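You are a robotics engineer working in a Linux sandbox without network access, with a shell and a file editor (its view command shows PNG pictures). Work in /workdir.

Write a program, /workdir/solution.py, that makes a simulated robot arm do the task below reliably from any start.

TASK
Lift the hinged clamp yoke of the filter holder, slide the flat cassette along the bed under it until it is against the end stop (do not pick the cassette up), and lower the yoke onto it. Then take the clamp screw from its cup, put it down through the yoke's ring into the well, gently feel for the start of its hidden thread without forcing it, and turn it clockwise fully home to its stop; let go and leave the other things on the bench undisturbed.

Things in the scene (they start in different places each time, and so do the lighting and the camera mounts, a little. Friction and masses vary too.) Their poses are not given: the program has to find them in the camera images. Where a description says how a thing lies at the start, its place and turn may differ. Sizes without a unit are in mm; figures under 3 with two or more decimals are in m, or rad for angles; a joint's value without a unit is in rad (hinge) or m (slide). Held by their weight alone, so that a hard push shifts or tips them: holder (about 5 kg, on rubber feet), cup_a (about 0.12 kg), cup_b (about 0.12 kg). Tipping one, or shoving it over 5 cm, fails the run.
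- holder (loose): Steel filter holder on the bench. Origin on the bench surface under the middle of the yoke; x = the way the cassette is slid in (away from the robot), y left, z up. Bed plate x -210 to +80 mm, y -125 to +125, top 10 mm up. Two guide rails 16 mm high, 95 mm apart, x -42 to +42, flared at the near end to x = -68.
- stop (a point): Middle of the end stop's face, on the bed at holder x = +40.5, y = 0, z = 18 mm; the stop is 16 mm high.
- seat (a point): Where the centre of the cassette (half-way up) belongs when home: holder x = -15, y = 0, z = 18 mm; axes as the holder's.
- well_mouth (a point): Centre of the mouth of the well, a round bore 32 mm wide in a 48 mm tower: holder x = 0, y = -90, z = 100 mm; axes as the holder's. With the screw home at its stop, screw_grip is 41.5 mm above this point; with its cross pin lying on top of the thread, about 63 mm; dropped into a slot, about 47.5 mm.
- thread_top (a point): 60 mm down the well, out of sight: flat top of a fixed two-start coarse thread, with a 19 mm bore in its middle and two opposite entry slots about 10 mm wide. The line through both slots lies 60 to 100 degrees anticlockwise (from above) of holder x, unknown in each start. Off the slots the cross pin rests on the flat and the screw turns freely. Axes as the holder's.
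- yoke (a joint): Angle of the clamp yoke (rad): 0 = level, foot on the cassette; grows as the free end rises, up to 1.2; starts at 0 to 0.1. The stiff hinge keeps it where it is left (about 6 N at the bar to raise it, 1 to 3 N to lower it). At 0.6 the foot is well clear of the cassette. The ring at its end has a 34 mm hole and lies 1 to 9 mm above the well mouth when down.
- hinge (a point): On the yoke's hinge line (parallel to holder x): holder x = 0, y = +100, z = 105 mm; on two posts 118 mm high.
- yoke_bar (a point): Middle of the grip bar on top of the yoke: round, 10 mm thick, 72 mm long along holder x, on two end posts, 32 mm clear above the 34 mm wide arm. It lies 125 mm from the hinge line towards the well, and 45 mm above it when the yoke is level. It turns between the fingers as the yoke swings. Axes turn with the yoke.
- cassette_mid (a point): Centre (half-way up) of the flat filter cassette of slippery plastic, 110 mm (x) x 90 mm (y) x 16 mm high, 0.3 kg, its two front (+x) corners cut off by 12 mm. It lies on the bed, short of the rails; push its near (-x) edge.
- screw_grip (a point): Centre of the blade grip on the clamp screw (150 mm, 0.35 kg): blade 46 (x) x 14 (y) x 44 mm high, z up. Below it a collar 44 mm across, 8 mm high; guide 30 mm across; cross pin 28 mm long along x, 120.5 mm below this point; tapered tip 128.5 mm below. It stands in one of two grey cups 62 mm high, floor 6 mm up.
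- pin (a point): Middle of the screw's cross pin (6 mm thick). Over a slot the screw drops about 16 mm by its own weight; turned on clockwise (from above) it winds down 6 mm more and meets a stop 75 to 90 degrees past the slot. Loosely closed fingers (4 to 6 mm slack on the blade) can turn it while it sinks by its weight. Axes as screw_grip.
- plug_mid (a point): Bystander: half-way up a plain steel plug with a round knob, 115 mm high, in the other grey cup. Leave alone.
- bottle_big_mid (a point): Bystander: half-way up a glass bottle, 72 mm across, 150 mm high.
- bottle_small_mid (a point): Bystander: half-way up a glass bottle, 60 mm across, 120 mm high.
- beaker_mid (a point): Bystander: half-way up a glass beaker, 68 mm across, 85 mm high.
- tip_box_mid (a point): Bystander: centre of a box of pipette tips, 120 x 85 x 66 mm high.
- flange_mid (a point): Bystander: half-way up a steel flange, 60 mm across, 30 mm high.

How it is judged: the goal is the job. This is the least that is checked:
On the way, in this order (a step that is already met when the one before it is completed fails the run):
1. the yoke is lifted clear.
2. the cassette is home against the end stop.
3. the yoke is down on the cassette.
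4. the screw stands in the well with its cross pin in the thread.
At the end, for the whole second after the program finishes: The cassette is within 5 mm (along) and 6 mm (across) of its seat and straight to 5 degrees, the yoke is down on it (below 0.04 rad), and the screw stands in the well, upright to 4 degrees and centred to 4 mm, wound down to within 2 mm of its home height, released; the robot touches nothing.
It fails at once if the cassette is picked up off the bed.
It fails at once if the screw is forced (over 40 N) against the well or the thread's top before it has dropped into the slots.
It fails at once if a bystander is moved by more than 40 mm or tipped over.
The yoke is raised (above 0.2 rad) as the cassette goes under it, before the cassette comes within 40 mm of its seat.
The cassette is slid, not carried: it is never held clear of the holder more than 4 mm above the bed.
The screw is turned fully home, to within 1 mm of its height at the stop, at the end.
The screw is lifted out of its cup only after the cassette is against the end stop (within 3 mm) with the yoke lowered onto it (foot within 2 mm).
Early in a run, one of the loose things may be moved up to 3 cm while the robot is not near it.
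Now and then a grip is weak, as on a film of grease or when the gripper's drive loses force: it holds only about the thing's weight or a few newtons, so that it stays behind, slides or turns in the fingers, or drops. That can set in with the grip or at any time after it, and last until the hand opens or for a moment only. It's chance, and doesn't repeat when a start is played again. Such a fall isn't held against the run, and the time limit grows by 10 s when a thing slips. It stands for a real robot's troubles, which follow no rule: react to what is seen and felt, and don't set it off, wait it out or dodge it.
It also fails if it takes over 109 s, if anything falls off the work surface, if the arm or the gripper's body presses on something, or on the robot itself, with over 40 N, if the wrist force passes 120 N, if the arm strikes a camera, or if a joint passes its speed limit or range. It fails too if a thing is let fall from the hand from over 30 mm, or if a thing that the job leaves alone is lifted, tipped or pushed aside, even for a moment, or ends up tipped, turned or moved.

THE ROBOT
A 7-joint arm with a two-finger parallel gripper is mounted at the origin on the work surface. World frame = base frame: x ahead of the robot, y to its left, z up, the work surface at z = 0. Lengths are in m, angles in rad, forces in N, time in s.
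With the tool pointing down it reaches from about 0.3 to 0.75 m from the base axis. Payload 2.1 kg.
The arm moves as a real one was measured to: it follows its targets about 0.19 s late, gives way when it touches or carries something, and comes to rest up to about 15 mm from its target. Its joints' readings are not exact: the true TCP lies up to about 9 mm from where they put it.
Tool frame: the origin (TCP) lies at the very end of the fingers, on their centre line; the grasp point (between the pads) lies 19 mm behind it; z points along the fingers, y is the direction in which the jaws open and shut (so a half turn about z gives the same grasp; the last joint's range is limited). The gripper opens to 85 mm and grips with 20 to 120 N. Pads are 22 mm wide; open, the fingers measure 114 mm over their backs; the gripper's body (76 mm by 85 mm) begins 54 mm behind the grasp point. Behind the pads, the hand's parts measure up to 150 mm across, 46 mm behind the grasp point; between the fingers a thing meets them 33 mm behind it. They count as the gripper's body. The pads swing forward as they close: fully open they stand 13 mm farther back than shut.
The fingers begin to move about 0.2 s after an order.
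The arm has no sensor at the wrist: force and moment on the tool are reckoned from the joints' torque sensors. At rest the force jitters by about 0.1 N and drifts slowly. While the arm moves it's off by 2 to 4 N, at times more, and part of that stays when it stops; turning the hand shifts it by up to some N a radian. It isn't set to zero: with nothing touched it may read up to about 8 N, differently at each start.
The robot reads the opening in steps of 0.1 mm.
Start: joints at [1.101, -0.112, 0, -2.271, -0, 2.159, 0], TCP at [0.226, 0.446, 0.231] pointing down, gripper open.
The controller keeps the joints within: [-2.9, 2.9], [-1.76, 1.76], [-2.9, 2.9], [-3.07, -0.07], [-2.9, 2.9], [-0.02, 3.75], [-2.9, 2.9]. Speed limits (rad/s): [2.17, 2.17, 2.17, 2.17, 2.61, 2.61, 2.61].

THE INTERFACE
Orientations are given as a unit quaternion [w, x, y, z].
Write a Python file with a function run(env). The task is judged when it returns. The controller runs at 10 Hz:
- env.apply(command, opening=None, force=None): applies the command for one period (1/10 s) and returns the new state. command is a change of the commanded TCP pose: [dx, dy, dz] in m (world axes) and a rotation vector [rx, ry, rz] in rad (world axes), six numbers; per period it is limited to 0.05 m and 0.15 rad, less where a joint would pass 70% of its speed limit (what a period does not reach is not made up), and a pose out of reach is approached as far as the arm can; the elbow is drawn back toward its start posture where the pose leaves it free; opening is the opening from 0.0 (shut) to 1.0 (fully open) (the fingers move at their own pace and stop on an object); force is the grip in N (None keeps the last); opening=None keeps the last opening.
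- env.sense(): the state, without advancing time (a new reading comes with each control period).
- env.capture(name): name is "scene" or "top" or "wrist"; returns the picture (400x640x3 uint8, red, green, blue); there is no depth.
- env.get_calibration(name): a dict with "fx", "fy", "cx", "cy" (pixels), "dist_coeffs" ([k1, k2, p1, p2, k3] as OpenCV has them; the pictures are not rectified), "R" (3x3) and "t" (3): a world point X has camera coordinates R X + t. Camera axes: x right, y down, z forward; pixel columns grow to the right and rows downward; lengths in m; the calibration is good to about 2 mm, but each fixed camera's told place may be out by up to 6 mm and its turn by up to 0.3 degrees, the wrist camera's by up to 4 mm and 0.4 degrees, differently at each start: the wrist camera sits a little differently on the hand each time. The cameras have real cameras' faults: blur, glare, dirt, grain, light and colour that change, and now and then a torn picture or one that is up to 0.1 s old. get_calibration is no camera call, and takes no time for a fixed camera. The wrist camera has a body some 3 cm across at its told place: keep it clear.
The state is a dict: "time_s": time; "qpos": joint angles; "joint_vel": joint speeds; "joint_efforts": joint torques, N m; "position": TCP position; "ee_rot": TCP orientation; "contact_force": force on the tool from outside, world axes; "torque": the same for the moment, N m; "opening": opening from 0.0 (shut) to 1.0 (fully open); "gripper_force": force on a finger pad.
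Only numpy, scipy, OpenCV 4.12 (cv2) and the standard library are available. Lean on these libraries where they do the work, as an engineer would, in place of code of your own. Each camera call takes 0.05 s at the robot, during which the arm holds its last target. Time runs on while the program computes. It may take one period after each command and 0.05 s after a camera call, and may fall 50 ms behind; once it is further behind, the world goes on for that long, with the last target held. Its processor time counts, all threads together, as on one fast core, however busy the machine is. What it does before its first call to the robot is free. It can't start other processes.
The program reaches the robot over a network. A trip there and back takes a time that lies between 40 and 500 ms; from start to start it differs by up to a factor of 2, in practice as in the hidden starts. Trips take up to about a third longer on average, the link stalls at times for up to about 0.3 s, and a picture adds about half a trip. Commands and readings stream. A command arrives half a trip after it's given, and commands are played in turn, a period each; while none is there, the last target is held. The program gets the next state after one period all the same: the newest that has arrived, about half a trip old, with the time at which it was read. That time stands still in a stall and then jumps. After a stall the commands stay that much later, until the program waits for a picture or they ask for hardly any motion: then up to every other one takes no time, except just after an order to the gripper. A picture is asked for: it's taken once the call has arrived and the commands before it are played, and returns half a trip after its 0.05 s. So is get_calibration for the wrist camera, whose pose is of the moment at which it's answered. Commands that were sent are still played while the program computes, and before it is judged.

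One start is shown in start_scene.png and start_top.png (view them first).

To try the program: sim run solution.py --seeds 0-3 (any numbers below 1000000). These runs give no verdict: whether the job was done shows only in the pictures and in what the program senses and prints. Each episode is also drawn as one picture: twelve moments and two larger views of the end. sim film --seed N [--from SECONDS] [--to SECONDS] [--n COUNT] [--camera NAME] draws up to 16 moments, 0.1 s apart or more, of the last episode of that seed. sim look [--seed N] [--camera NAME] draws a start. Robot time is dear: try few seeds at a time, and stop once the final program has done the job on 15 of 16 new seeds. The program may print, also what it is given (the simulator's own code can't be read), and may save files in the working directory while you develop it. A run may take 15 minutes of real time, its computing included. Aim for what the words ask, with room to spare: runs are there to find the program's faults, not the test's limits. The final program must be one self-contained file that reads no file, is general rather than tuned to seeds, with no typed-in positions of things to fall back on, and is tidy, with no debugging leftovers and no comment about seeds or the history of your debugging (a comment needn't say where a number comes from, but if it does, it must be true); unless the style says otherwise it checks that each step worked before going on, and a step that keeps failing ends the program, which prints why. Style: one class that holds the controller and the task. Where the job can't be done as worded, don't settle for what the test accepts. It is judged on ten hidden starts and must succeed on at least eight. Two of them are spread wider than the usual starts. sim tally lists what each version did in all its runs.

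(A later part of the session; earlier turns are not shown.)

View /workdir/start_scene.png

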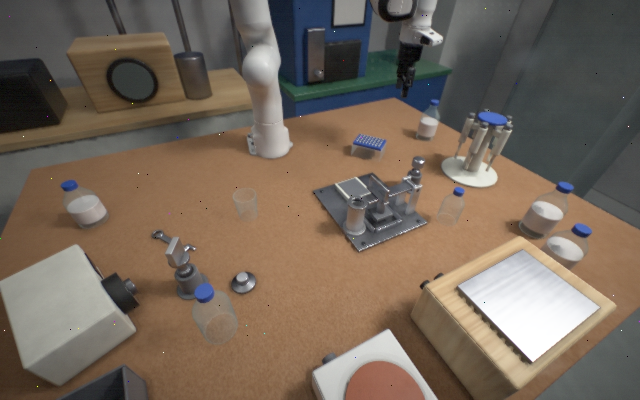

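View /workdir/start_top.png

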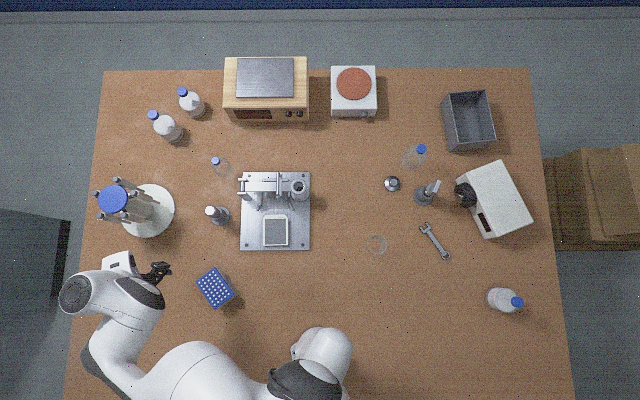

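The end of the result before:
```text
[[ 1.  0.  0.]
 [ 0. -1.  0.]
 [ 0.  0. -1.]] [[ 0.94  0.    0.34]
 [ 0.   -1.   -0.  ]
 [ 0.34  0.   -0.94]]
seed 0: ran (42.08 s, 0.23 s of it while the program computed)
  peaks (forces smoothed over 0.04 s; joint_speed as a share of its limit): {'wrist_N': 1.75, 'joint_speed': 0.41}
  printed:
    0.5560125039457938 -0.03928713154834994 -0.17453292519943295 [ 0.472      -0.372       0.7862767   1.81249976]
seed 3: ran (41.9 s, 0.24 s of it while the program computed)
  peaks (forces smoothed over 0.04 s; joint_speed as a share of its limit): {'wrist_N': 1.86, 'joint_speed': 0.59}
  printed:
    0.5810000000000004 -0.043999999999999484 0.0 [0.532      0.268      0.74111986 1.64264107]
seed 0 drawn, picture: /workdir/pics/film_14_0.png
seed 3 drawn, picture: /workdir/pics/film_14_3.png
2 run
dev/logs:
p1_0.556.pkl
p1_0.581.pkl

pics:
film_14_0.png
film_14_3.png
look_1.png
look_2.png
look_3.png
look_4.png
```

```bash
cd /workdir; cat > dev/t3.py <<'E'
import pickle,glob,numpy as np,cv2,os
from scipy.spatial.transform import Rotation as Ro
np.set_printoptions(precision=1,suppress=True,linewidth=200)
for k,f in enumerate(sorted(glob.glob('dev/logs/p1_*'))):
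    d=pickle.load(open(f,'rb'))
    T=[p['im'] for p in d['pics'][2:]]
    cv2.imwrite('dev/%s.png'%'ab'[k],np.vstack([np.hstack(T[i:i+3]) for i in range(0,12,3)])[...,::-1])
    if k==1:
      for i,(p,q,s) in enumerate(d['log']):
        e=(Ro.from_quat(s['ee_rot'],scalar_first=True)*Ro.from_quat(q).inv()).as_rotvec()
        if i<75 or i>225: print(i,'%.2f'%s['time_s'],p*1e3,(s['position']-p)*1e3,np.degrees(e),s['contact_force'],s['torque']*10,'%.1f'%(s['opening']*85))
E
python3 dev/t3.py
```

View /workdir/dev/a.png

View /workdir/dev/b.png

```text
0 1.19 [226.6 446.2 247.7] [  0.    0.  -15.5] [-0. -0.  0.] [1.2 0.8 1.7] [ 0.9 -1.2 -0.1] 85.0
1 1.27 [226.6 446.2 276.5] [ -0.   -0.  -44.5] [-0. -0.  0.] [1.2 0.8 1.7] [ 1.  -1.1 -0.3] 85.0
2 1.39 [226.6 446.2 292.1] [  0.3   0.5 -59.4] [ 0.1 -0.   0. ] [2.  0.2 0.9] [ 0.2 -1.4 -0.5] 85.0
3 1.48 [227.5 444.4 292.1] [  0.1   3.8 -54.1] [ 0.2 -0.1  0.2] [ 1.6 -0.6 -3.8] [-1.  -0.8 -0.7] 85.0
4 1.58 [230.3 439.1 292.2] [ -2.3   9.9 -38.3] [ 0.  -0.   0.9] [ 0.   1.2 -0.8] [ 0.8 -0.3  0.3] 85.0
5 1.67 [234.7 430.6 292.4] [ -6.1  19.7 -20.8] [ 0.2 -0.1  2. ] [ 0.   1.  -1.2] [-0.   0.6  0.2] 85.0
6 1.79 [240.7 419.1 292.5] [-11.1  31.5  -3. ] [ 0.8 -0.5  3.4] [ 1.4 -0.5  0.5] [-0.6 -0.3 -0.7] 85.0
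7 1.88 [248.  404.9 292.8] [-17.1  43.2   0.7] [ 0.9 -0.5  5. ] [ 0.6  0.4 -1.4] [-0.7  0.4 -0.3] 85.0
8 1.99 [256.6 388.4 293. ] [-21.1  55.    0.6] [ 0.8 -0.4  6.4] [ 1.2  1.  -0.3] [ 0.5 -0.2 -0.4] 85.0
9 2.09 [266.3 369.6 293.3] [-24.3  65.8  -1.6] [ 0.7 -0.2  7.7] [-0.2  1.1 -0.7] [0.6 0.3 0.3] 85.0
10 2.17 [277.  349.1 293.7] [-28.3  77.2  -3.3] [ 0.6 -0.   9.1] [-0.9  1.4 -0.4] [1.  0.8 0.6] 85.0
11 2.27 [288.5 326.9 294. ] [-31.1  85.5  -4.3] [ 0.5  0.2 10.1] [ 0.2  0.5 -0.1] [ 0.3 -0.  -0.2] 85.0
12 2.39 [300.8 303.3 294.4] [-31.7  89.   -4.2] [ 0.5  0.4 10.5] [-0.5  0.1  0.7] [ 0.2  0.2 -0. ] 85.0
13 2.49 [313.5 278.7 294.8] [-33.4  93.7  -3.6] [ 0.5  0.4 11.2] [ 0.   2.  -0.3] [1.  0.1 0.4] 85.0
14 2.58 [326.7 253.3 295.2] [-35.8  99.   -3.2] [ 0.5  0.4 12. ] [ 1.1  2.1 -0.9] [ 1.3 -0.6  0.3] 85.0
15 2.69 [340.2 227.3 295.6] [-35.8  99.4  -2.7] [ 0.5  0.3 12.1] [ 0.6  0.1 -1.1] [-0.3  0.1 -0. ] 85.0
16 2.79 [353.8 201.1 296. ] [-36.5 100.6  -2.5] [ 0.6  0.3 12.5] [ 1.5 -0.4  0.5] [-0.2 -1.1 -0.5] 85.0
17 2.89 [367.4 174.9 296.5] [-37.  100.8  -2.4] [ 0.6  0.2 12.6] [ 1.3  0.6 -0.4] [ 0.1 -0.6 -0.1] 85.0
18 2.98 [380.9 149.  296.9] [-38.2 102.3  -2.3] [ 0.6  0.1 13. ] [ 1.4 -0.4  0.3] [-0.5 -0.9 -0.3] 85.0
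19 3.08 [394.1 123.5 297.3] [-39.1 102.9  -2.3] [ 0.7  0.  13.1] [1.2 0.9 0.1] [ 0.5 -0.8  0.2] 85.0
20 3.18 [406.8  98.9 297.7] [-37.5  98.2  -2.1] [ 0.7 -0.1 12.5] [ 0.4  1.1 -0.1] [0.3 0.1 0.6] 85.0
21 3.28 [419.   75.4 298.1] [-36.9  95.   -2.1] [ 0.7 -0.2 12. ] [2.3 1.1 0.9] [ 0.6 -1.5  0.2] 85.0
22 3.39 [430.6  53.2 298.4] [-36.6  88.2  -3.3] [ 0.7 -0.2 11.1] [ 1.2 -0.3  0.4] [-0.5 -0.6 -0. ] 85.0
23 3.45 [441.2  32.6 298.8] [-41.8  93.5  -4. ] [ 0.8 -0.2 11.8] [ 2.1  0.4 -0.3] [-0.2 -0.9  0.1] 85.0
24 3.58 [451.   13.9 299.1] [-40.5  81.1  -3.3] [ 0.9 -0.4 10. ] [0.3 0.6 0.2] [-0.2  0.2  0.3] 85.0
25 3.69 [459.6  -2.7 299.3] [-38.2  70.9  -1.5] [ 1.1 -0.6  8.4] [ 0.3 -0.5 -0.4] [-0.9  0.7 -0.2] 85.0
26 3.76 [466.9 -16.8 299.6] [-39.2  70.7  -0.7] [ 1.1 -0.7  8.4] [ 1.5  0.4 -0.4] [-0.2  0.   0.1] 85.0
27 3.88 [472.9 -28.3 299.7] [-34.1  58.2   0.2] [ 0.9 -0.7  6.8] [ 1.3 -0.6 -0.6] [-0.7  0.4 -0.1] 85.0
28 3.98 [477.3 -36.9 299.9] [-28.9  46.3   0.4] [ 0.5 -0.7  5.4] [ 0.5 -1.   0.1] [-0.8  0.6 -0.3] 85.0
29 4.08 [480.  -42.2 300. ] [-23.7  34.9   0.4] [ 0.1 -0.6  4.2] [-0.9  0.3  1.7] [-0.1  0.7  0.1] 85.0
30 4.19 [481. -44. 300.] [-17.1  21.3   0.3] [-0.4 -0.5  2.7] [ 1.  -0.6  0.7] [-0.7 -0.3 -0.2] 85.0
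31 4.28 [481. -44. 300.] [-11.9  11.3   0.1] [-0.6 -0.4  1.5] [ 0.1 -0.8  0.6] [-0.7  0.4 -0.2] 85.0
32 4.38 [481. -44. 300.] [-7.4  3.2 -0.2] [-0.7 -0.3  0.5] [-0.5 -2.   0.8] [-1.4  0.7 -0.8] 85.0
33 4.47 [481. -44. 300.] [-4.9 -1.1 -0.6] [-0.7 -0.3 -0. ] [ 0.2 -1.   0.9] [-0.8  0.2 -0.1] 85.0
34 4.58 [481. -44. 300.] [-3.  -3.3 -1. ] [-0.8 -0.2 -0.4] [ 0.1 -1.3  1. ] [-0.7  0.2 -0.4] 85.0
35 4.67 [481. -44. 300.] [-2.3 -3.  -1. ] [-0.8 -0.2 -0.4] [-0.2 -0.2  0.5] [ 0.1  0.7 -0. ] 85.0
36 4.78 [481. -44. 300.] [-2.1 -2.2 -1. ] [-0.9 -0.2 -0.4] [-0.4 -0.2  0.1] [ 0.1  0.8 -0. ] 85.0
37 4.89 [481. -44. 300.] [-2.1 -1.7 -0.8] [-0.9 -0.2 -0.4] [-0.2  0.3  1. ] [0.5 0.6 0. ] 85.0
38 4.98 [481. -44. 300.] [-2.2 -1.8 -0.7] [-0.9 -0.2 -0.4] [-0.6  0.   0.2] [ 0.3  1.2 -0.1] 85.0
39 5.07 [481. -44. 300.] [-2.2 -1.9 -0.5] [-0.9 -0.2 -0.4] [ 0.5 -0.3  0.4] [ 0.3  0.4 -0.1] 85.0
40 5.18 [481. -44. 300.] [-2.3 -2.1 -0.5] [-0.9 -0.2 -0.4] [ 0.6 -0.  -0.2] [0.3 0.4 0. ] 85.0
41 5.78 [486.9 -45.9 294.1] [-8.4 -0.5  5.2] [-0.9 -0.1 -0.5] [1.7 0.  0. ] [ 0.4 -0.2  0.2] 85.0
42 5.88 [501.7 -50.5 279.3] [-23.2   4.1  20. ] [-0.9 -0.1 -0.5] [ 1.8  0.2 -0.1] [ 0.6 -0.2  0.1] 85.0
43 5.97 [521.  -56.5 260. ] [-42.4  10.1  39. ] [-0.9 -0.1 -0.4] [1.7 0.1 0.5] [ 0.4 -0.4 -0. ] 85.0
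44 6.08 [540.3 -62.5 240.7] [-59.7  15.4  55.7] [-0.8  0.  -0.4] [0.6 1.2 1. ] [1.3 0.6 0.6] 85.0
45 6.17 [555.1 -67.1 225.9] [-67.1  18.1  64.5] [-0.6 -0.3 -0.4] [-0.1  0.2  2.1] [0.4 0.9 0. ] 85.0
46 6.28 [561. -69. 220.] [-59.5  16.   57.8] [-0.5 -0.7 -0.4] [ 0.3 -1.2  1.7] [-0.4  0.5 -0.5] 85.0
47 6.38 [561. -69. 220.] [-42.9  10.5  40.1] [-0.5 -0.7 -0.4] [1.  0.2 0.6] [ 0.3 -0.1  0. ] 85.0
48 6.47 [561. -69. 220.] [-28.1   5.   22.7] [-0.6 -0.4 -0.4] [ 2.3 -0.6  0.1] [-0.5 -1.2 -0.1] 85.0
49 6.58 [561. -69. 220.] [-15.2  -0.1   5.6] [-0.8  0.3 -0.5] [ 2.3 -0.7  0.2] [-0.6 -1.8  0.1] 85.0
50 6.67 [561. -69. 220.] [-8.8 -2.1 -3.1] [-1.   0.8 -0.5] [ 0.9 -1.6  1. ] [-0.9 -1.  -0.5] 85.0
51 6.77 [561. -69. 220.] [-5.5 -2.5 -5.1] [-1.1  0.9 -0.4] [ 1.2 -1.2  0.6] [-0.6 -0.8 -0.5] 85.0
52 6.84 [561. -69. 220.] [-4.  -2.4 -4.1] [-1.1  0.7 -0.4] [-1.5 -0.9 -0.2] [-0.   2.  -0.5] 85.0
53 6.98 [561. -69. 220.] [-2.  -2.4 -2.1] [-1.1  0.5 -0.4] [ 0.  -1.4 -0.1] [-0.5  0.7 -0.5] 85.0
54 7.08 [561. -69. 220.] [-1.6 -2.4 -1.7] [-1.   0.4 -0.4] [-0.3 -2.2  0.1] [-1.1  0.8 -0.8] 85.0
55 7.18 [561. -69. 220.] [-1.6 -2.3 -1.7] [-1.   0.4 -0.4] [-0.2 -2.1 -0.1] [-0.8  0.8 -0.8] 85.0
56 7.28 [561. -69. 220.] [-1.6 -2.2 -1.8] [-0.9  0.4 -0.4] [ 0.  -2.4  0. ] [-1.2  0.8 -1. ] 85.0
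57 7.85 [561.1 -69.3 220.2] [-1.7 -1.7 -2.2] [-0.8  0.4 -0.9] [ 0.2 -2.3 -0.2] [-1.   0.4 -0.8] 85.0
58 7.94 [561.4 -70.3 220.6] [-2.  -0.7 -2.6] [-0.8  0.4 -2.2] [ 0.2 -2.4 -0.1] [-1.2  0.4 -1. ] 85.0
59 8.07 [561.9 -71.8 221.3] [-2.4  0.9 -3.3] [-0.8  0.4 -4.2] [ 0.2 -2.3 -0. ] [-1.2  0.5 -0.9] 85.0
60 8.16 [562.5 -73.8 222.2] [-2.9  3.  -4.1] [-0.8  0.4 -6.7] [ 0.4 -2.2 -1.1] [-1.1  0.8 -1. ] 85.0
61 8.25 [563.2 -76.3 223.4] [-3.5  5.1 -5.1] [-0.8  0.3 -9.3] [ 0.8 -1.6 -1.1] [-0.8  0.4 -0.8] 85.0
62 8.35 [564.1 -79.2 224.7] [-3.9  7.  -5.8] [ -0.8   0.2 -11.7] [ 1.  -1.4 -0.3] [-0.5  0.  -0.5] 85.0
63 8.46 [565.1 -82.4 226.2] [-4.2  8.3 -6.3] [ -0.8   0.1 -13.7] [-0.1 -0.  -1. ] [ 0.4  1.1 -0.1] 85.0
64 8.57 [566.2 -85.9 227.8] [-4.2  9.3 -6.4] [ -0.7  -0.1 -15.2] [ 2.   1.3 -1.4] [ 1.2 -0.   0.4] 85.0
65 8.64 [567.3 -89.6 229.5] [-4.6 10.9 -7.1] [ -0.7  -0.3 -17.7] [ 1.5  0.5 -1.3] [0.4 0.2 0.1] 85.0
66 8.76 [568.5 -93.5 231.3] [-4.4 11.3 -6.8] [ -0.7  -0.5 -18.4] [ 1.2  0.9 -0.9] [0.7 0.3 0.4] 85.0
67 8.87 [569.8 -97.4 233.1] [-4.2 11.6 -6.5] [ -0.6  -0.8 -19. ] [ 0.4  0.3 -1.4] [0.2 1.1 0.1] 85.0
68 8.96 [ 571.  -101.5  235. ] [-4.2 12.3 -6.6] [ -0.6  -1.  -20.1] [ 1.3  0.2 -0.6] [ 0.1  0.2 -0.1] 85.0
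69 9.07 [ 572.2 -105.6  236.9] [-4.1 12.3 -6.3] [ -0.6  -1.2 -20.1] [ 1.2  1.2 -0.8] [0.4 0.4 0.3] 85.0
70 9.12 [ 573.5 -109.5  238.7] [-4.7 14.  -7.1] [ -0.6  -1.2 -22.5] [ 1.1 -0.3  0.9] [-0.  -0.1 -0.2] 85.0
71 9.25 [ 574.7 -113.4  240.5] [-4.5 13.  -6.5] [ -0.6  -1.2 -21. ] [1.1 0.1 0.3] [-0.   0.  -0.2] 85.0
72 9.36 [ 575.8 -117.1  242.2] [-4.4 12.4 -6.3] [ -0.6  -1.2 -20.1] [ 0.2  0.9 -1. ] [0.1 1.1 0.2] 85.0
73 9.46 [ 576.9 -120.6  243.8] [-4.3 11.9 -6.1] [ -0.6  -1.2 -19.5] [ 0.6  0.9 -0.6] [0.1 0.4 0.2] 85.0
74 9.56 [ 577.9 -123.8  245.3] [-4.1 11.2 -5.8] [ -0.6  -1.2 -18.5] [ 1.6  0.  -0.5] [-0.5 -0.3 -0.3] 85.0
226 27.54 [446.3 265.1 211.4] [33.6  0.5 -1.3] [-4.6  6.8 18.1] [ 3.2 -0.2 -0.7] [-1.6  4.5 -0.5] 85.0
227 27.66 [441.5 266.1 211. ] [28.   2.7 -1.7] [-4.1  6.2 15.9] [ 1.8 -1.4  0.8] [-1.6  5.3 -0.9] 85.0
228 27.77 [437.5 266.9 210.6] [23.3  3.7 -2. ] [-3.6  5.6 13.9] [ 1.3 -2.   0.9] [-1.7  6.  -1.3] 85.0
229 27.87 [434.5 267.5 210.3] [19.4  3.8 -2.2] [-3.1  5.  11.8] [ 3.6 -2.7  1.1] [-1.8  5.7 -1.9] 85.0
230 27.95 [432.7 267.9 210.1] [16.2  3.7 -2.4] [-2.7  4.5 10. ] [ 1.5 -2.3  0.7] [-1.1  7.1 -1.5] 85.0
231 28.07 [432. 268. 210.] [10.9  3.7 -2.8] [-2.   3.4  6.6] [ 1.5 -1.1  0.1] [-0.3  8.  -0.6] 85.0
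232 28.15 [432. 268. 210.] [ 7.5  3.7 -3.1] [-1.4  2.7  4.3] [2.5 0.1 0.5] [0.1 7.7 0.2] 85.0
233 28.26 [432. 268. 210.] [ 4.4  3.5 -3.1] [-1.   2.   2.2] [ 3.4 -1.7 -0.5] [-0.2  8.1 -0.9] 85.0
234 28.36 [432. 268. 210.] [ 2.8  3.1 -3. ] [-0.7  1.6  1.1] [ 3.1 -1.6  0.8] [-0.1  7.4 -0.9] 85.0
235 28.46 [432. 268. 210.] [ 2.5  2.5 -2.8] [-0.6  1.4  0.5] [ 3.2  0.  -0.1] [0.5 8.2 0.4] 85.0
236 28.57 [432. 268. 210.] [ 2.6  2.3 -2.5] [-0.5  1.3  0.3] [ 3.2 -0.3  0.1] [0.4 8.  0.2] 85.0
237 28.63 [432. 268. 210.] [ 2.6  2.2 -2.6] [-0.5  1.3  0.3] [ 3.1 -0.1 -0. ] [0.7 8.  0.3] 85.0
238 28.75 [432. 268. 210.] [ 2.7  2.2 -2.5] [-0.5  1.2  0.2] [3.2 0.  0.1] [0.6 8.  0.5] 85.0
239 28.86 [432. 268. 210.] [ 2.8  2.1 -2.5] [-0.5  1.2  0.2] [ 3.1  0.  -0. ] [0.7 8.1 0.5] 85.0
240 28.97 [432. 268. 210.] [ 2.9  2.  -2.5] [-0.5  1.1  0.2] [ 2.9 -0.3 -0.2] [0.6 8.5 0.2] 85.0
241 29.06 [432. 268. 210.] [ 3.2  1.6 -2.4] [-0.6  1.1  0.1] [ 2.9 -0.1  0.4] [ 0.7  7.8 -0. ] 85.0
242 29.65 [434. 268. 210.] [ 2.6 -0.3 -2. ] [-0.6  1.   0. ] [1.6 0.3 1. ] [0.8 8.2 0.5] 85.0
243 29.74 [434. 268. 210.] [ 2.5 -0.3 -2.1] [-0.6  1.   0. ] [1.6 0.3 1.2] [0.9 8.  0.3] 85.0
244 29.85 [434. 268. 210.] [ 2.6 -0.4 -2. ] [-0.6  0.9  0. ] [1.3 0.6 1.4] [0.8 7.9 0.4] 85.0
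245 29.95 [434. 268. 210.] [ 3.  -1.  -1.9] [-0.7  0.9  0. ] [ 1.9 -0.1  1.5] [0.6 7.8 0.3] 85.0
246 30.05 [434. 268. 210.] [ 3.4 -1.5 -1.8] [-0.7  0.9 -0. ] [2.2 0.3 2. ] [0.7 7.2 0.5] 85.0
247 30.13 [434. 268. 210.] [ 3.5 -1.7 -1.7] [-0.7  0.9 -0. ] [ 1.7 -0.2  2. ] [0.5 7.3 0. ] 85.0
248 30.25 [436. 268. 210.] [ 1.5 -1.6 -1.6] [-0.7  0.8 -0. ] [ 1.6 -0.3  1.8] [ 0.4  7.6 -0. ] 85.0
249 30.35 [436. 268. 210.] [ 1.5 -1.4 -1.5] [-0.7  0.8  0. ] [ 2.  -0.6  1.4] [ 0.5  7.7 -0.2] 85.0
250 30.43 [436. 268. 210.] [ 1.6 -1.4 -1.4] [-0.6  0.8  0. ] [ 2.1 -0.8  1.4] [ 0.4  7.7 -0.2] 85.0
251 30.54 [436. 268. 210.] [ 1.8 -1.8 -1.2] [-0.7  0.8  0. ] [ 1.2 -1.1  0.4] [ 0.2  8.7 -0.7] 85.0
252 30.65 [436. 268. 210.] [ 2.2 -2.4 -1.1] [-0.7  0.7 -0. ] [ 1.  -0.2  0.6] [0.7 8.7 0. ] 85.0
253 30.75 [436. 268. 210.] [ 2.5 -2.6 -1. ] [-0.7  0.7 -0. ] [ 1.  -0.   0.9] [ 0.8  8.6 -0. ] 85.0
254 30.85 [438. 268. 210.] [ 0.5 -2.6 -0.9] [-0.7  0.7  0. ] [ 0.7 -0.2  1. ] [0.7 8.3 0.1] 85.0
255 30.89 [438. 268. 210.] [ 0.5 -2.5 -0.8] [-0.6  0.7  0. ] [ 0.9 -0.1  1.3] [0.4 8.4 0. ] 85.0
256 31.05 [438. 268. 210.] [ 0.5 -2.5 -0.7] [-0.6  0.7  0. ] [ 1.1 -0.1  1.2] [0.6 8.4 0.2] 85.0
257 31.12 [438. 268. 210.] [ 0.7 -2.7 -0.6] [-0.6  0.6  0. ] [ 1.2 -0.3  1.2] [ 0.4  8.2 -0.1] 85.0
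258 31.24 [438. 268. 210.] [ 1.1 -3.4 -0.5] [-0.7  0.6 -0. ] [ 1.2 -0.7  1. ] [ 0.4  8.4 -0.4] 85.0
259 31.34 [438. 268. 210.] [ 1.3 -3.6 -0.4] [-0.7  0.6 -0. ] [ 1.  -0.4  0.9] [ 0.3  8.5 -0.3] 85.0
260 31.43 [436. 268. 210.] [ 3.4 -3.6 -0.3] [-0.7  0.6 -0. ] [ 0.9 -0.5  0.8] [ 0.5  8.6 -0.1] 85.0
261 31.53 [436. 268. 210.] [ 3.3 -3.5 -0.2] [-0.6  0.6  0. ] [ 1.  -0.1  0.6] [ 0.6  8.9 -0. ] 85.0
262 31.64 [436. 268. 210.] [ 3.3 -3.4 -0.1] [-0.6  0.6  0. ] [ 1.  -0.9  0.7] [ 0.4  8.5 -0.6] 85.0
263 31.75 [436. 268. 210.] [ 3.  -2.8 -0.1] [-0.6  0.6  0. ] [ 1.4 -1.2  1. ] [ 0.1  8.4 -0.6] 85.0
264 31.84 [436. 268. 210.] [ 2.7 -2.3 -0. ] [-0.5  0.5  0.1] [ 0.9 -1.7  1.1] [-0.2  8.5 -0.9] 85.0
265 31.95 [436. 268. 210.] [ 2.5 -2.   0. ] [-0.5  0.5  0.1] [ 1.8 -1.5  0.5] [ 0.2  8.6 -0.7] 85.0
266 32.02 [434. 268. 210.] [ 4.5 -2.   0.1] [-0.5  0.5  0.1] [ 1.9 -1.2  0.6] [ 0.3  8.4 -0.5] 85.0
267 32.14 [434. 268. 210.] [ 4.6 -2.   0.1] [-0.5  0.5  0.1] [ 1.9 -1.4  0.5] [ 0.1  8.3 -0.8] 85.0
268 32.25 [434. 268. 210.] [ 4.6 -2.   0.2] [-0.5  0.5  0.1] [ 1.6 -1.2  0.1] [ 0.2  8.7 -0.7] 85.0
269 32.34 [434. 268. 210.] [ 4.4 -1.6  0.3] [-0.4  0.5  0.1] [ 0.9 -2.  -0.2] [-0.   9.4 -1.1] 85.0
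270 32.44 [434. 268. 210.] [ 4.1 -1.   0.3] [-0.4  0.5  0.1] [ 0.7 -1.9  0.5] [-0.1  8.9 -1.1] 85.0
271 32.55 [434. 268. 210.] [ 3.9 -0.6  0.4] [-0.4  0.5  0.1] [ 0.5 -2.3  0.1] [-0.3  9.3 -1.4] 85.0
272 32.65 [432. 268. 210.] [ 5.9 -0.6  0.4] [-0.4  0.5  0.1] [ 0.3 -2.4  0.4] [-0.1  9.2 -1.6] 85.0
273 32.75 [432. 268. 210.] [ 5.9 -0.7  0.5] [-0.4  0.5  0.1] [ 0.6 -2.1  0.7] [-0.1  8.7 -1.2] 85.0
274 32.83 [432. 268. 210.] [ 5.9 -0.7  0.5] [-0.4  0.5  0.1] [ 0.7 -2.4  0.6] [-0.3  8.6 -1.4] 85.0
275 32.94 [432. 268. 210.] [ 5.5 -0.4  0.3] [-0.3  0.5  0.2] [ 1.3 -2.3  1.1] [-0.4  8.1 -1.3] 85.0
276 33.05 [432. 268. 210.] [ 4.8  0.1 -0.1] [-0.3  0.5  0.2] [ 1.9 -0.7  1.4] [ 0.3  8.  -0.3] 85.0
277 33.14 [432. 268. 210.] [ 4.5  0.2 -0.3] [-0.3  0.6  0.2] [ 1.7 -0.5  2.1] [ 0.4  7.5 -0.2] 85.0
278 33.24 [430. 268. 210.] [ 6.5  0.2 -0.2] [-0.3  0.6  0.2] [ 1.8 -0.5  1.8] [ 0.3  7.7 -0.2] 85.0
279 33.33 [430. 268. 210.] [ 6.5  0.2 -0.2] [-0.3  0.5  0.2] [ 2.  -0.6  1.6] [ 0.2  7.7 -0.1] 85.0
280 33.44 [430. 268. 210.] [ 6.6  0.1 -0.2] [-0.3  0.5  0.2] [ 1.7 -1.   1.5] [ 0.1  7.8 -0.4] 85.0
281 33.52 [430. 268. 210.] [ 6.2  0.3 -0.4] [-0.3  0.6  0.2] [ 1.9 -1.2  1. ] [ 0.   8.3 -0.7] 85.0
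282 33.61 [430. 268. 210.] [ 5.5  0.6 -0.8] [-0.3  0.6  0.2] [ 1.5 -0.9  1. ] [ 0.2  8.2 -0.7] 85.0
283 33.73 [430. 268. 210.] [ 5.   0.9 -1.2] [-0.3  0.6  0.2] [ 1.5 -0.4  0.2] [ 0.5  8.8 -0.2] 85.0
284 33.84 [430. 270. 210.] [ 4.9 -1.1 -1.2] [-0.3  0.6  0.2] [ 1.8 -0.5  0.3] [ 0.4  8.6 -0.3] 85.0
285 33.91 [430. 270. 210.] [ 5.  -1.1 -1.2] [-0.3  0.6  0.2] [ 1.5 -0.5  0.3] [ 0.5  8.5 -0.2] 85.0
286 34.05 [430. 270. 210.] [ 5.  -1.1 -1.2] [-0.3  0.6  0.2] [ 1.6 -0.6  0.2] [ 0.3  8.6 -0.3] 85.0
287 34.15 [430. 270. 210.] [ 4.7 -0.6 -1.1] [-0.2  0.6  0.2] [ 2.  -0.6  0.9] [ 0.2  8.  -0.1] 85.0
288 34.23 [430. 270. 210.] [ 4.4 -0.1 -1.2] [-0.2  0.6  0.2] [ 2.6 -0.7  0.7] [ 0.4  8.1 -0.1] 85.0
289 34.33 [430. 270. 210.] [ 4.1  0.3 -1.2] [-0.2  0.6  0.2] [ 2.8 -0.5  0.7] [ 0.4  8.1 -0. ] 85.0
290 34.44 [430. 272. 210.] [ 4.1 -1.6 -1.1] [-0.2  0.6  0.3] [ 2.4 -0.3  0.8] [0.6 7.9 0.1] 85.0
291 34.55 [430. 272. 210.] [ 4.1 -1.6 -1.1] [-0.2  0.6  0.3] [ 2.9 -0.4  0.6] [0.4 8.  0.3] 85.0
292 34.64 [430. 272. 210.] [ 4.1 -1.6 -1. ] [-0.2  0.6  0.3] [ 2.7 -0.6  0.2] [ 0.3  8.2 -0. ] 85.0
293 34.75 [430. 272. 210.] [ 3.9 -1.1 -1. ] [-0.2  0.5  0.3] [ 2.8 -0.4  0.9] [ 0.4  7.9 -0.1] 85.0
294 34.85 [430. 272. 210.] [ 3.5 -0.5 -1. ] [-0.1  0.5  0.3] [ 3.  -0.8  0.5] [ 0.3  8.  -0.2] 85.0
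295 34.94 [430. 272. 210.] [ 3.3 -0.1 -1. ] [-0.1  0.5  0.3] [ 3.1 -1.3  0.3] [ 0.1  8.1 -0.6] 85.0
296 35.03 [430. 274. 210.] [ 3.2 -2.  -1. ] [-0.1  0.5  0.3] [ 2.6 -1.6 -0. ] [-0.   8.4 -0.9] 85.0
297 35.15 [430. 274. 210.] [ 3.3 -2.1 -1. ] [-0.1  0.5  0.3] [ 2.7 -1.5  0.3] [ 0.2  8.2 -0.7] 85.0
298 35.25 [430. 274. 210.] [ 3.3 -2.1 -0.9] [-0.1  0.5  0.3] [ 2.5 -1.6  0.1] [-0.1  8.3 -0.9] 85.0
299 35.33 [430. 274. 210.] [ 3.1 -1.7 -0.9] [-0.1  0.5  0.3] [ 2.1 -2.1  0.7] [-0.2  8.2 -1. ] 85.0
300 35.45 [430. 274. 210.] [ 2.6 -1.  -0.9] [-0.1  0.5  0.3] [ 1.9 -1.9  1.4] [-0.3  7.9 -1. ] 85.0
301 35.52 [430. 274. 210.] [ 2.4 -0.7 -0.9] [-0.   0.4  0.3] [ 1.8 -1.8  1.2] [-0.4  8.  -1.1] 85.0
302 35.65 [430. 274. 212.] [ 2.3 -0.5 -2.9] [-0.   0.4  0.3] [ 2.3 -2.1  1.3] [-0.5  7.6 -1.1] 85.0
303 35.72 [430. 274. 212.] [ 2.4 -0.5 -2.8] [-0.   0.4  0.3] [ 2.6 -2.1  1.6] [-0.4  7.4 -1.1] 85.0
304 35.85 [430. 274. 212.] [ 2.4 -0.6 -2.8] [-0.   0.4  0.3] [ 2.8 -1.9  1.4] [-0.1  7.5 -0.9] 85.0
305 35.94 [430. 274. 212.] [ 2.4 -0.6 -2.8] [-0.   0.4  0.3] [ 2.5 -2.   1.6] [-0.3  7.6 -1. ] 85.0
306 36.03 [430. 274. 212.] [ 2.4 -0.5 -2.7] [0.  0.5 0.3] [ 2.4 -1.8  1.1] [-0.2  7.9 -1. ] 85.0
307 36.15 [430. 274. 212.] [ 2.3 -0.4 -2.7] [0.  0.5 0.3] [ 2.  -2.   0.9] [-0.1  8.2 -1. ] 85.0
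308 36.24 [430. 274. 214.] [ 2.3 -0.3 -4.7] [0.1 0.5 0.3] [ 2.  -1.8  0.9] [-0.2  8.3 -1. ] 85.0
309 36.35 [430. 274. 214.] [ 2.3 -0.3 -4.7] [0.1 0.5 0.3] [ 1.8 -1.8  1.1] [-0.3  8.1 -1.2] 85.0
310 36.44 [430. 274. 214.] [ 2.3 -0.3 -4.6] [0.1 0.5 0.3] [ 1.8 -1.6  1.1] [-0.1  8.2 -1. ] 85.0
311 36.53 [430. 274. 214.] [ 2.2 -0.2 -4.6] [0.1 0.5 0.3] [ 2.1 -1.7  0.8] [-0.1  8.2 -0.9] 85.0
312 36.64 [430. 274. 214.] [ 2.2 -0.1 -4.5] [0.1 0.5 0.3] [ 2.  -1.9  1.1] [-0.3  8.1 -1.1] 85.0
313 36.75 [430. 274. 214.] [ 2.1 -0.  -4.5] [0.1 0.5 0.4] [ 2.2 -2.   0.9] [-0.3  8.  -1.1] 85.0
314 36.84 [430. 274. 216.] [ 2.1  0.  -6.5] [0.1 0.5 0.4] [ 2.  -1.9  0.9] [-0.2  8.  -1.1] 85.0
315 36.94 [430. 274. 216.] [ 2.1  0.  -6.5] [0.2 0.5 0.4] [ 2.2 -2.   0.9] [-0.5  8.2 -1.1] 85.0
316 36.95 [430. 274. 216.] [ 2.1  0.1 -6.5] [0.2 0.5 0.4] [ 2.1 -2.   0.8] [-0.5  8.1 -1.2] 85.0
317 37.15 [430. 274. 216.] [ 2.2  0.2 -6.1] [0.2 0.5 0.4] [ 2.7 -2.3  0.8] [-0.4  7.9 -1.2] 85.0
318 37.24 [430. 274. 216.] [ 2.2  0.3 -5.7] [0.2 0.4 0.4] [ 2.  -1.8  1.4] [-0.5  7.7 -1.1] 85.0
319 37.34 [430. 274. 216.] [ 2.3  0.4 -5.2] [0.3 0.4 0.4] [ 2.1 -1.7  1.8] [-0.4  7.7 -0.9] 85.0
320 37.44 [430. 274. 216.] [ 2.3  0.5 -5. ] [0.3 0.4 0.4] [ 2.3 -1.9  1.5] [-0.4  7.8 -1. ] 85.0
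321 37.55 [430. 274. 216.] [ 2.3  0.5 -5.1] [0.3 0.4 0.4] [ 2.7 -1.8  1.3] [-0.4  7.5 -0.8] 85.0
322 37.63 [430. 274. 216.] [ 2.3  0.5 -5. ] [0.3 0.4 0.4] [ 2.5 -1.8  1.3] [-0.4  7.6 -1. ] 85.0
323 37.75 [430. 274. 216.] [ 2.3  0.5 -5. ] [0.3 0.4 0.4] [ 2.3 -2.   1.1] [-0.5  7.9 -1.1] 80.5
324 37.85 [430. 274. 216.] [ 2.3  0.5 -5. ] [0.3 0.4 0.4] [ 2.4 -2.1  1.2] [-0.4  7.9 -1. ] 67.2
325 37.95 [430. 274. 216.] [ 2.3  0.5 -5. ] [0.3 0.4 0.4] [ 2.2 -1.7  1.1] [-0.2  7.8 -1. ] 52.6
326 38.01 [430. 274. 216.] [ 2.3  0.6 -5. ] [0.3 0.4 0.4] [ 2.1 -1.8  1.2] [-0.4  7.9 -1.1] 43.7
327 38.15 [430. 274. 216.] [ 2.3  0.6 -4.9] [0.3 0.4 0.4] [ 2.2 -1.9  1.3] [-0.2  7.9 -1. ] 21.4
328 38.25 [430. 274. 216.] [ 2.3  0.6 -4.9] [0.3 0.4 0.4] [ 2.2 -2.1  1.4] [-0.4  7.9 -1.1] 14.1
329 38.35 [430. 274. 216.] [ 2.2  0.6 -5. ] [0.3 0.4 0.4] [ 2.3 -2.1  1.2] [-0.6  8.  -1.2] 14.1
330 38.43 [430. 274. 216.] [ 2.2  0.6 -4.9] [0.3 0.4 0.4] [ 2.2 -2.3  1.1] [-0.6  7.9 -1.1] 14.1
331 38.54 [430. 274. 216.] [ 2.2  0.6 -4.9] [0.3 0.4 0.4] [ 2.2 -2.3  1.2] [-0.6  7.8 -1.4] 14.1
332 38.65 [430. 274. 216.] [ 2.2  0.6 -4.9] [0.3 0.4 0.4] [ 2.3 -2.3  1.3] [-0.5  7.7 -1.4] 14.1
333 38.74 [430. 274. 216.] [ 2.2  0.6 -4.9] [0.3 0.4 0.4] [ 2.4 -2.3  1.1] [-0.7  7.8 -1.3] 14.1
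334 38.85 [430. 274. 216.] [ 2.2  0.7 -4.9] [0.4 0.4 0.4] [ 2.4 -2.3  1.2] [-0.5  7.8 -1.2] 14.1
335 39.40 [430. 274. 216.] [ 2.2  0.7 -4.9] [0.4 0.4 0.4] [ 2.4 -2.1  1.5] [-0.6  7.7 -1.2] 14.1
336 39.50 [430. 274. 216.] [ 2.2  0.7 -4.9] [0.4 0.4 0.4] [ 2.4 -2.1  1.5] [-0.5  7.6 -1. ] 14.1
337 39.59 [430. 274. 216.] [ 2.2  0.7 -4.9] [0.4 0.4 0.4] [ 2.4 -2.   1.6] [-0.5  7.7 -1. ] 14.1
338 39.70 [430. 274. 216.] [ 2.2  0.7 -4.9] [0.4 0.4 0.4] [ 2.4 -2.   1.7] [-0.7  7.4 -1.2] 5.7
339 39.80 [430. 274. 216.] [ 2.2  0.7 -4.9] [0.4 0.4 0.4] [ 2.4 -2.3  1.8] [-0.8  7.6 -1.2] 0.0
340 39.86 [430. 274. 216.] [ 2.2  0.8 -4.9] [0.4 0.4 0.4] [ 2.3 -2.3  1.7] [-0.6  7.6 -1.2] 0.0
341 39.99 [430. 274. 216.] [ 2.2  0.7 -4.9] [0.4 0.4 0.4] [ 2.2 -2.3  1.8] [-0.7  7.7 -1.2] 0.0
342 40.10 [430. 274. 216.] [ 2.2  0.8 -4.8] [0.4 0.4 0.4] [ 2.2 -2.3  1.7] [-0.6  7.5 -1.4] 0.0
```

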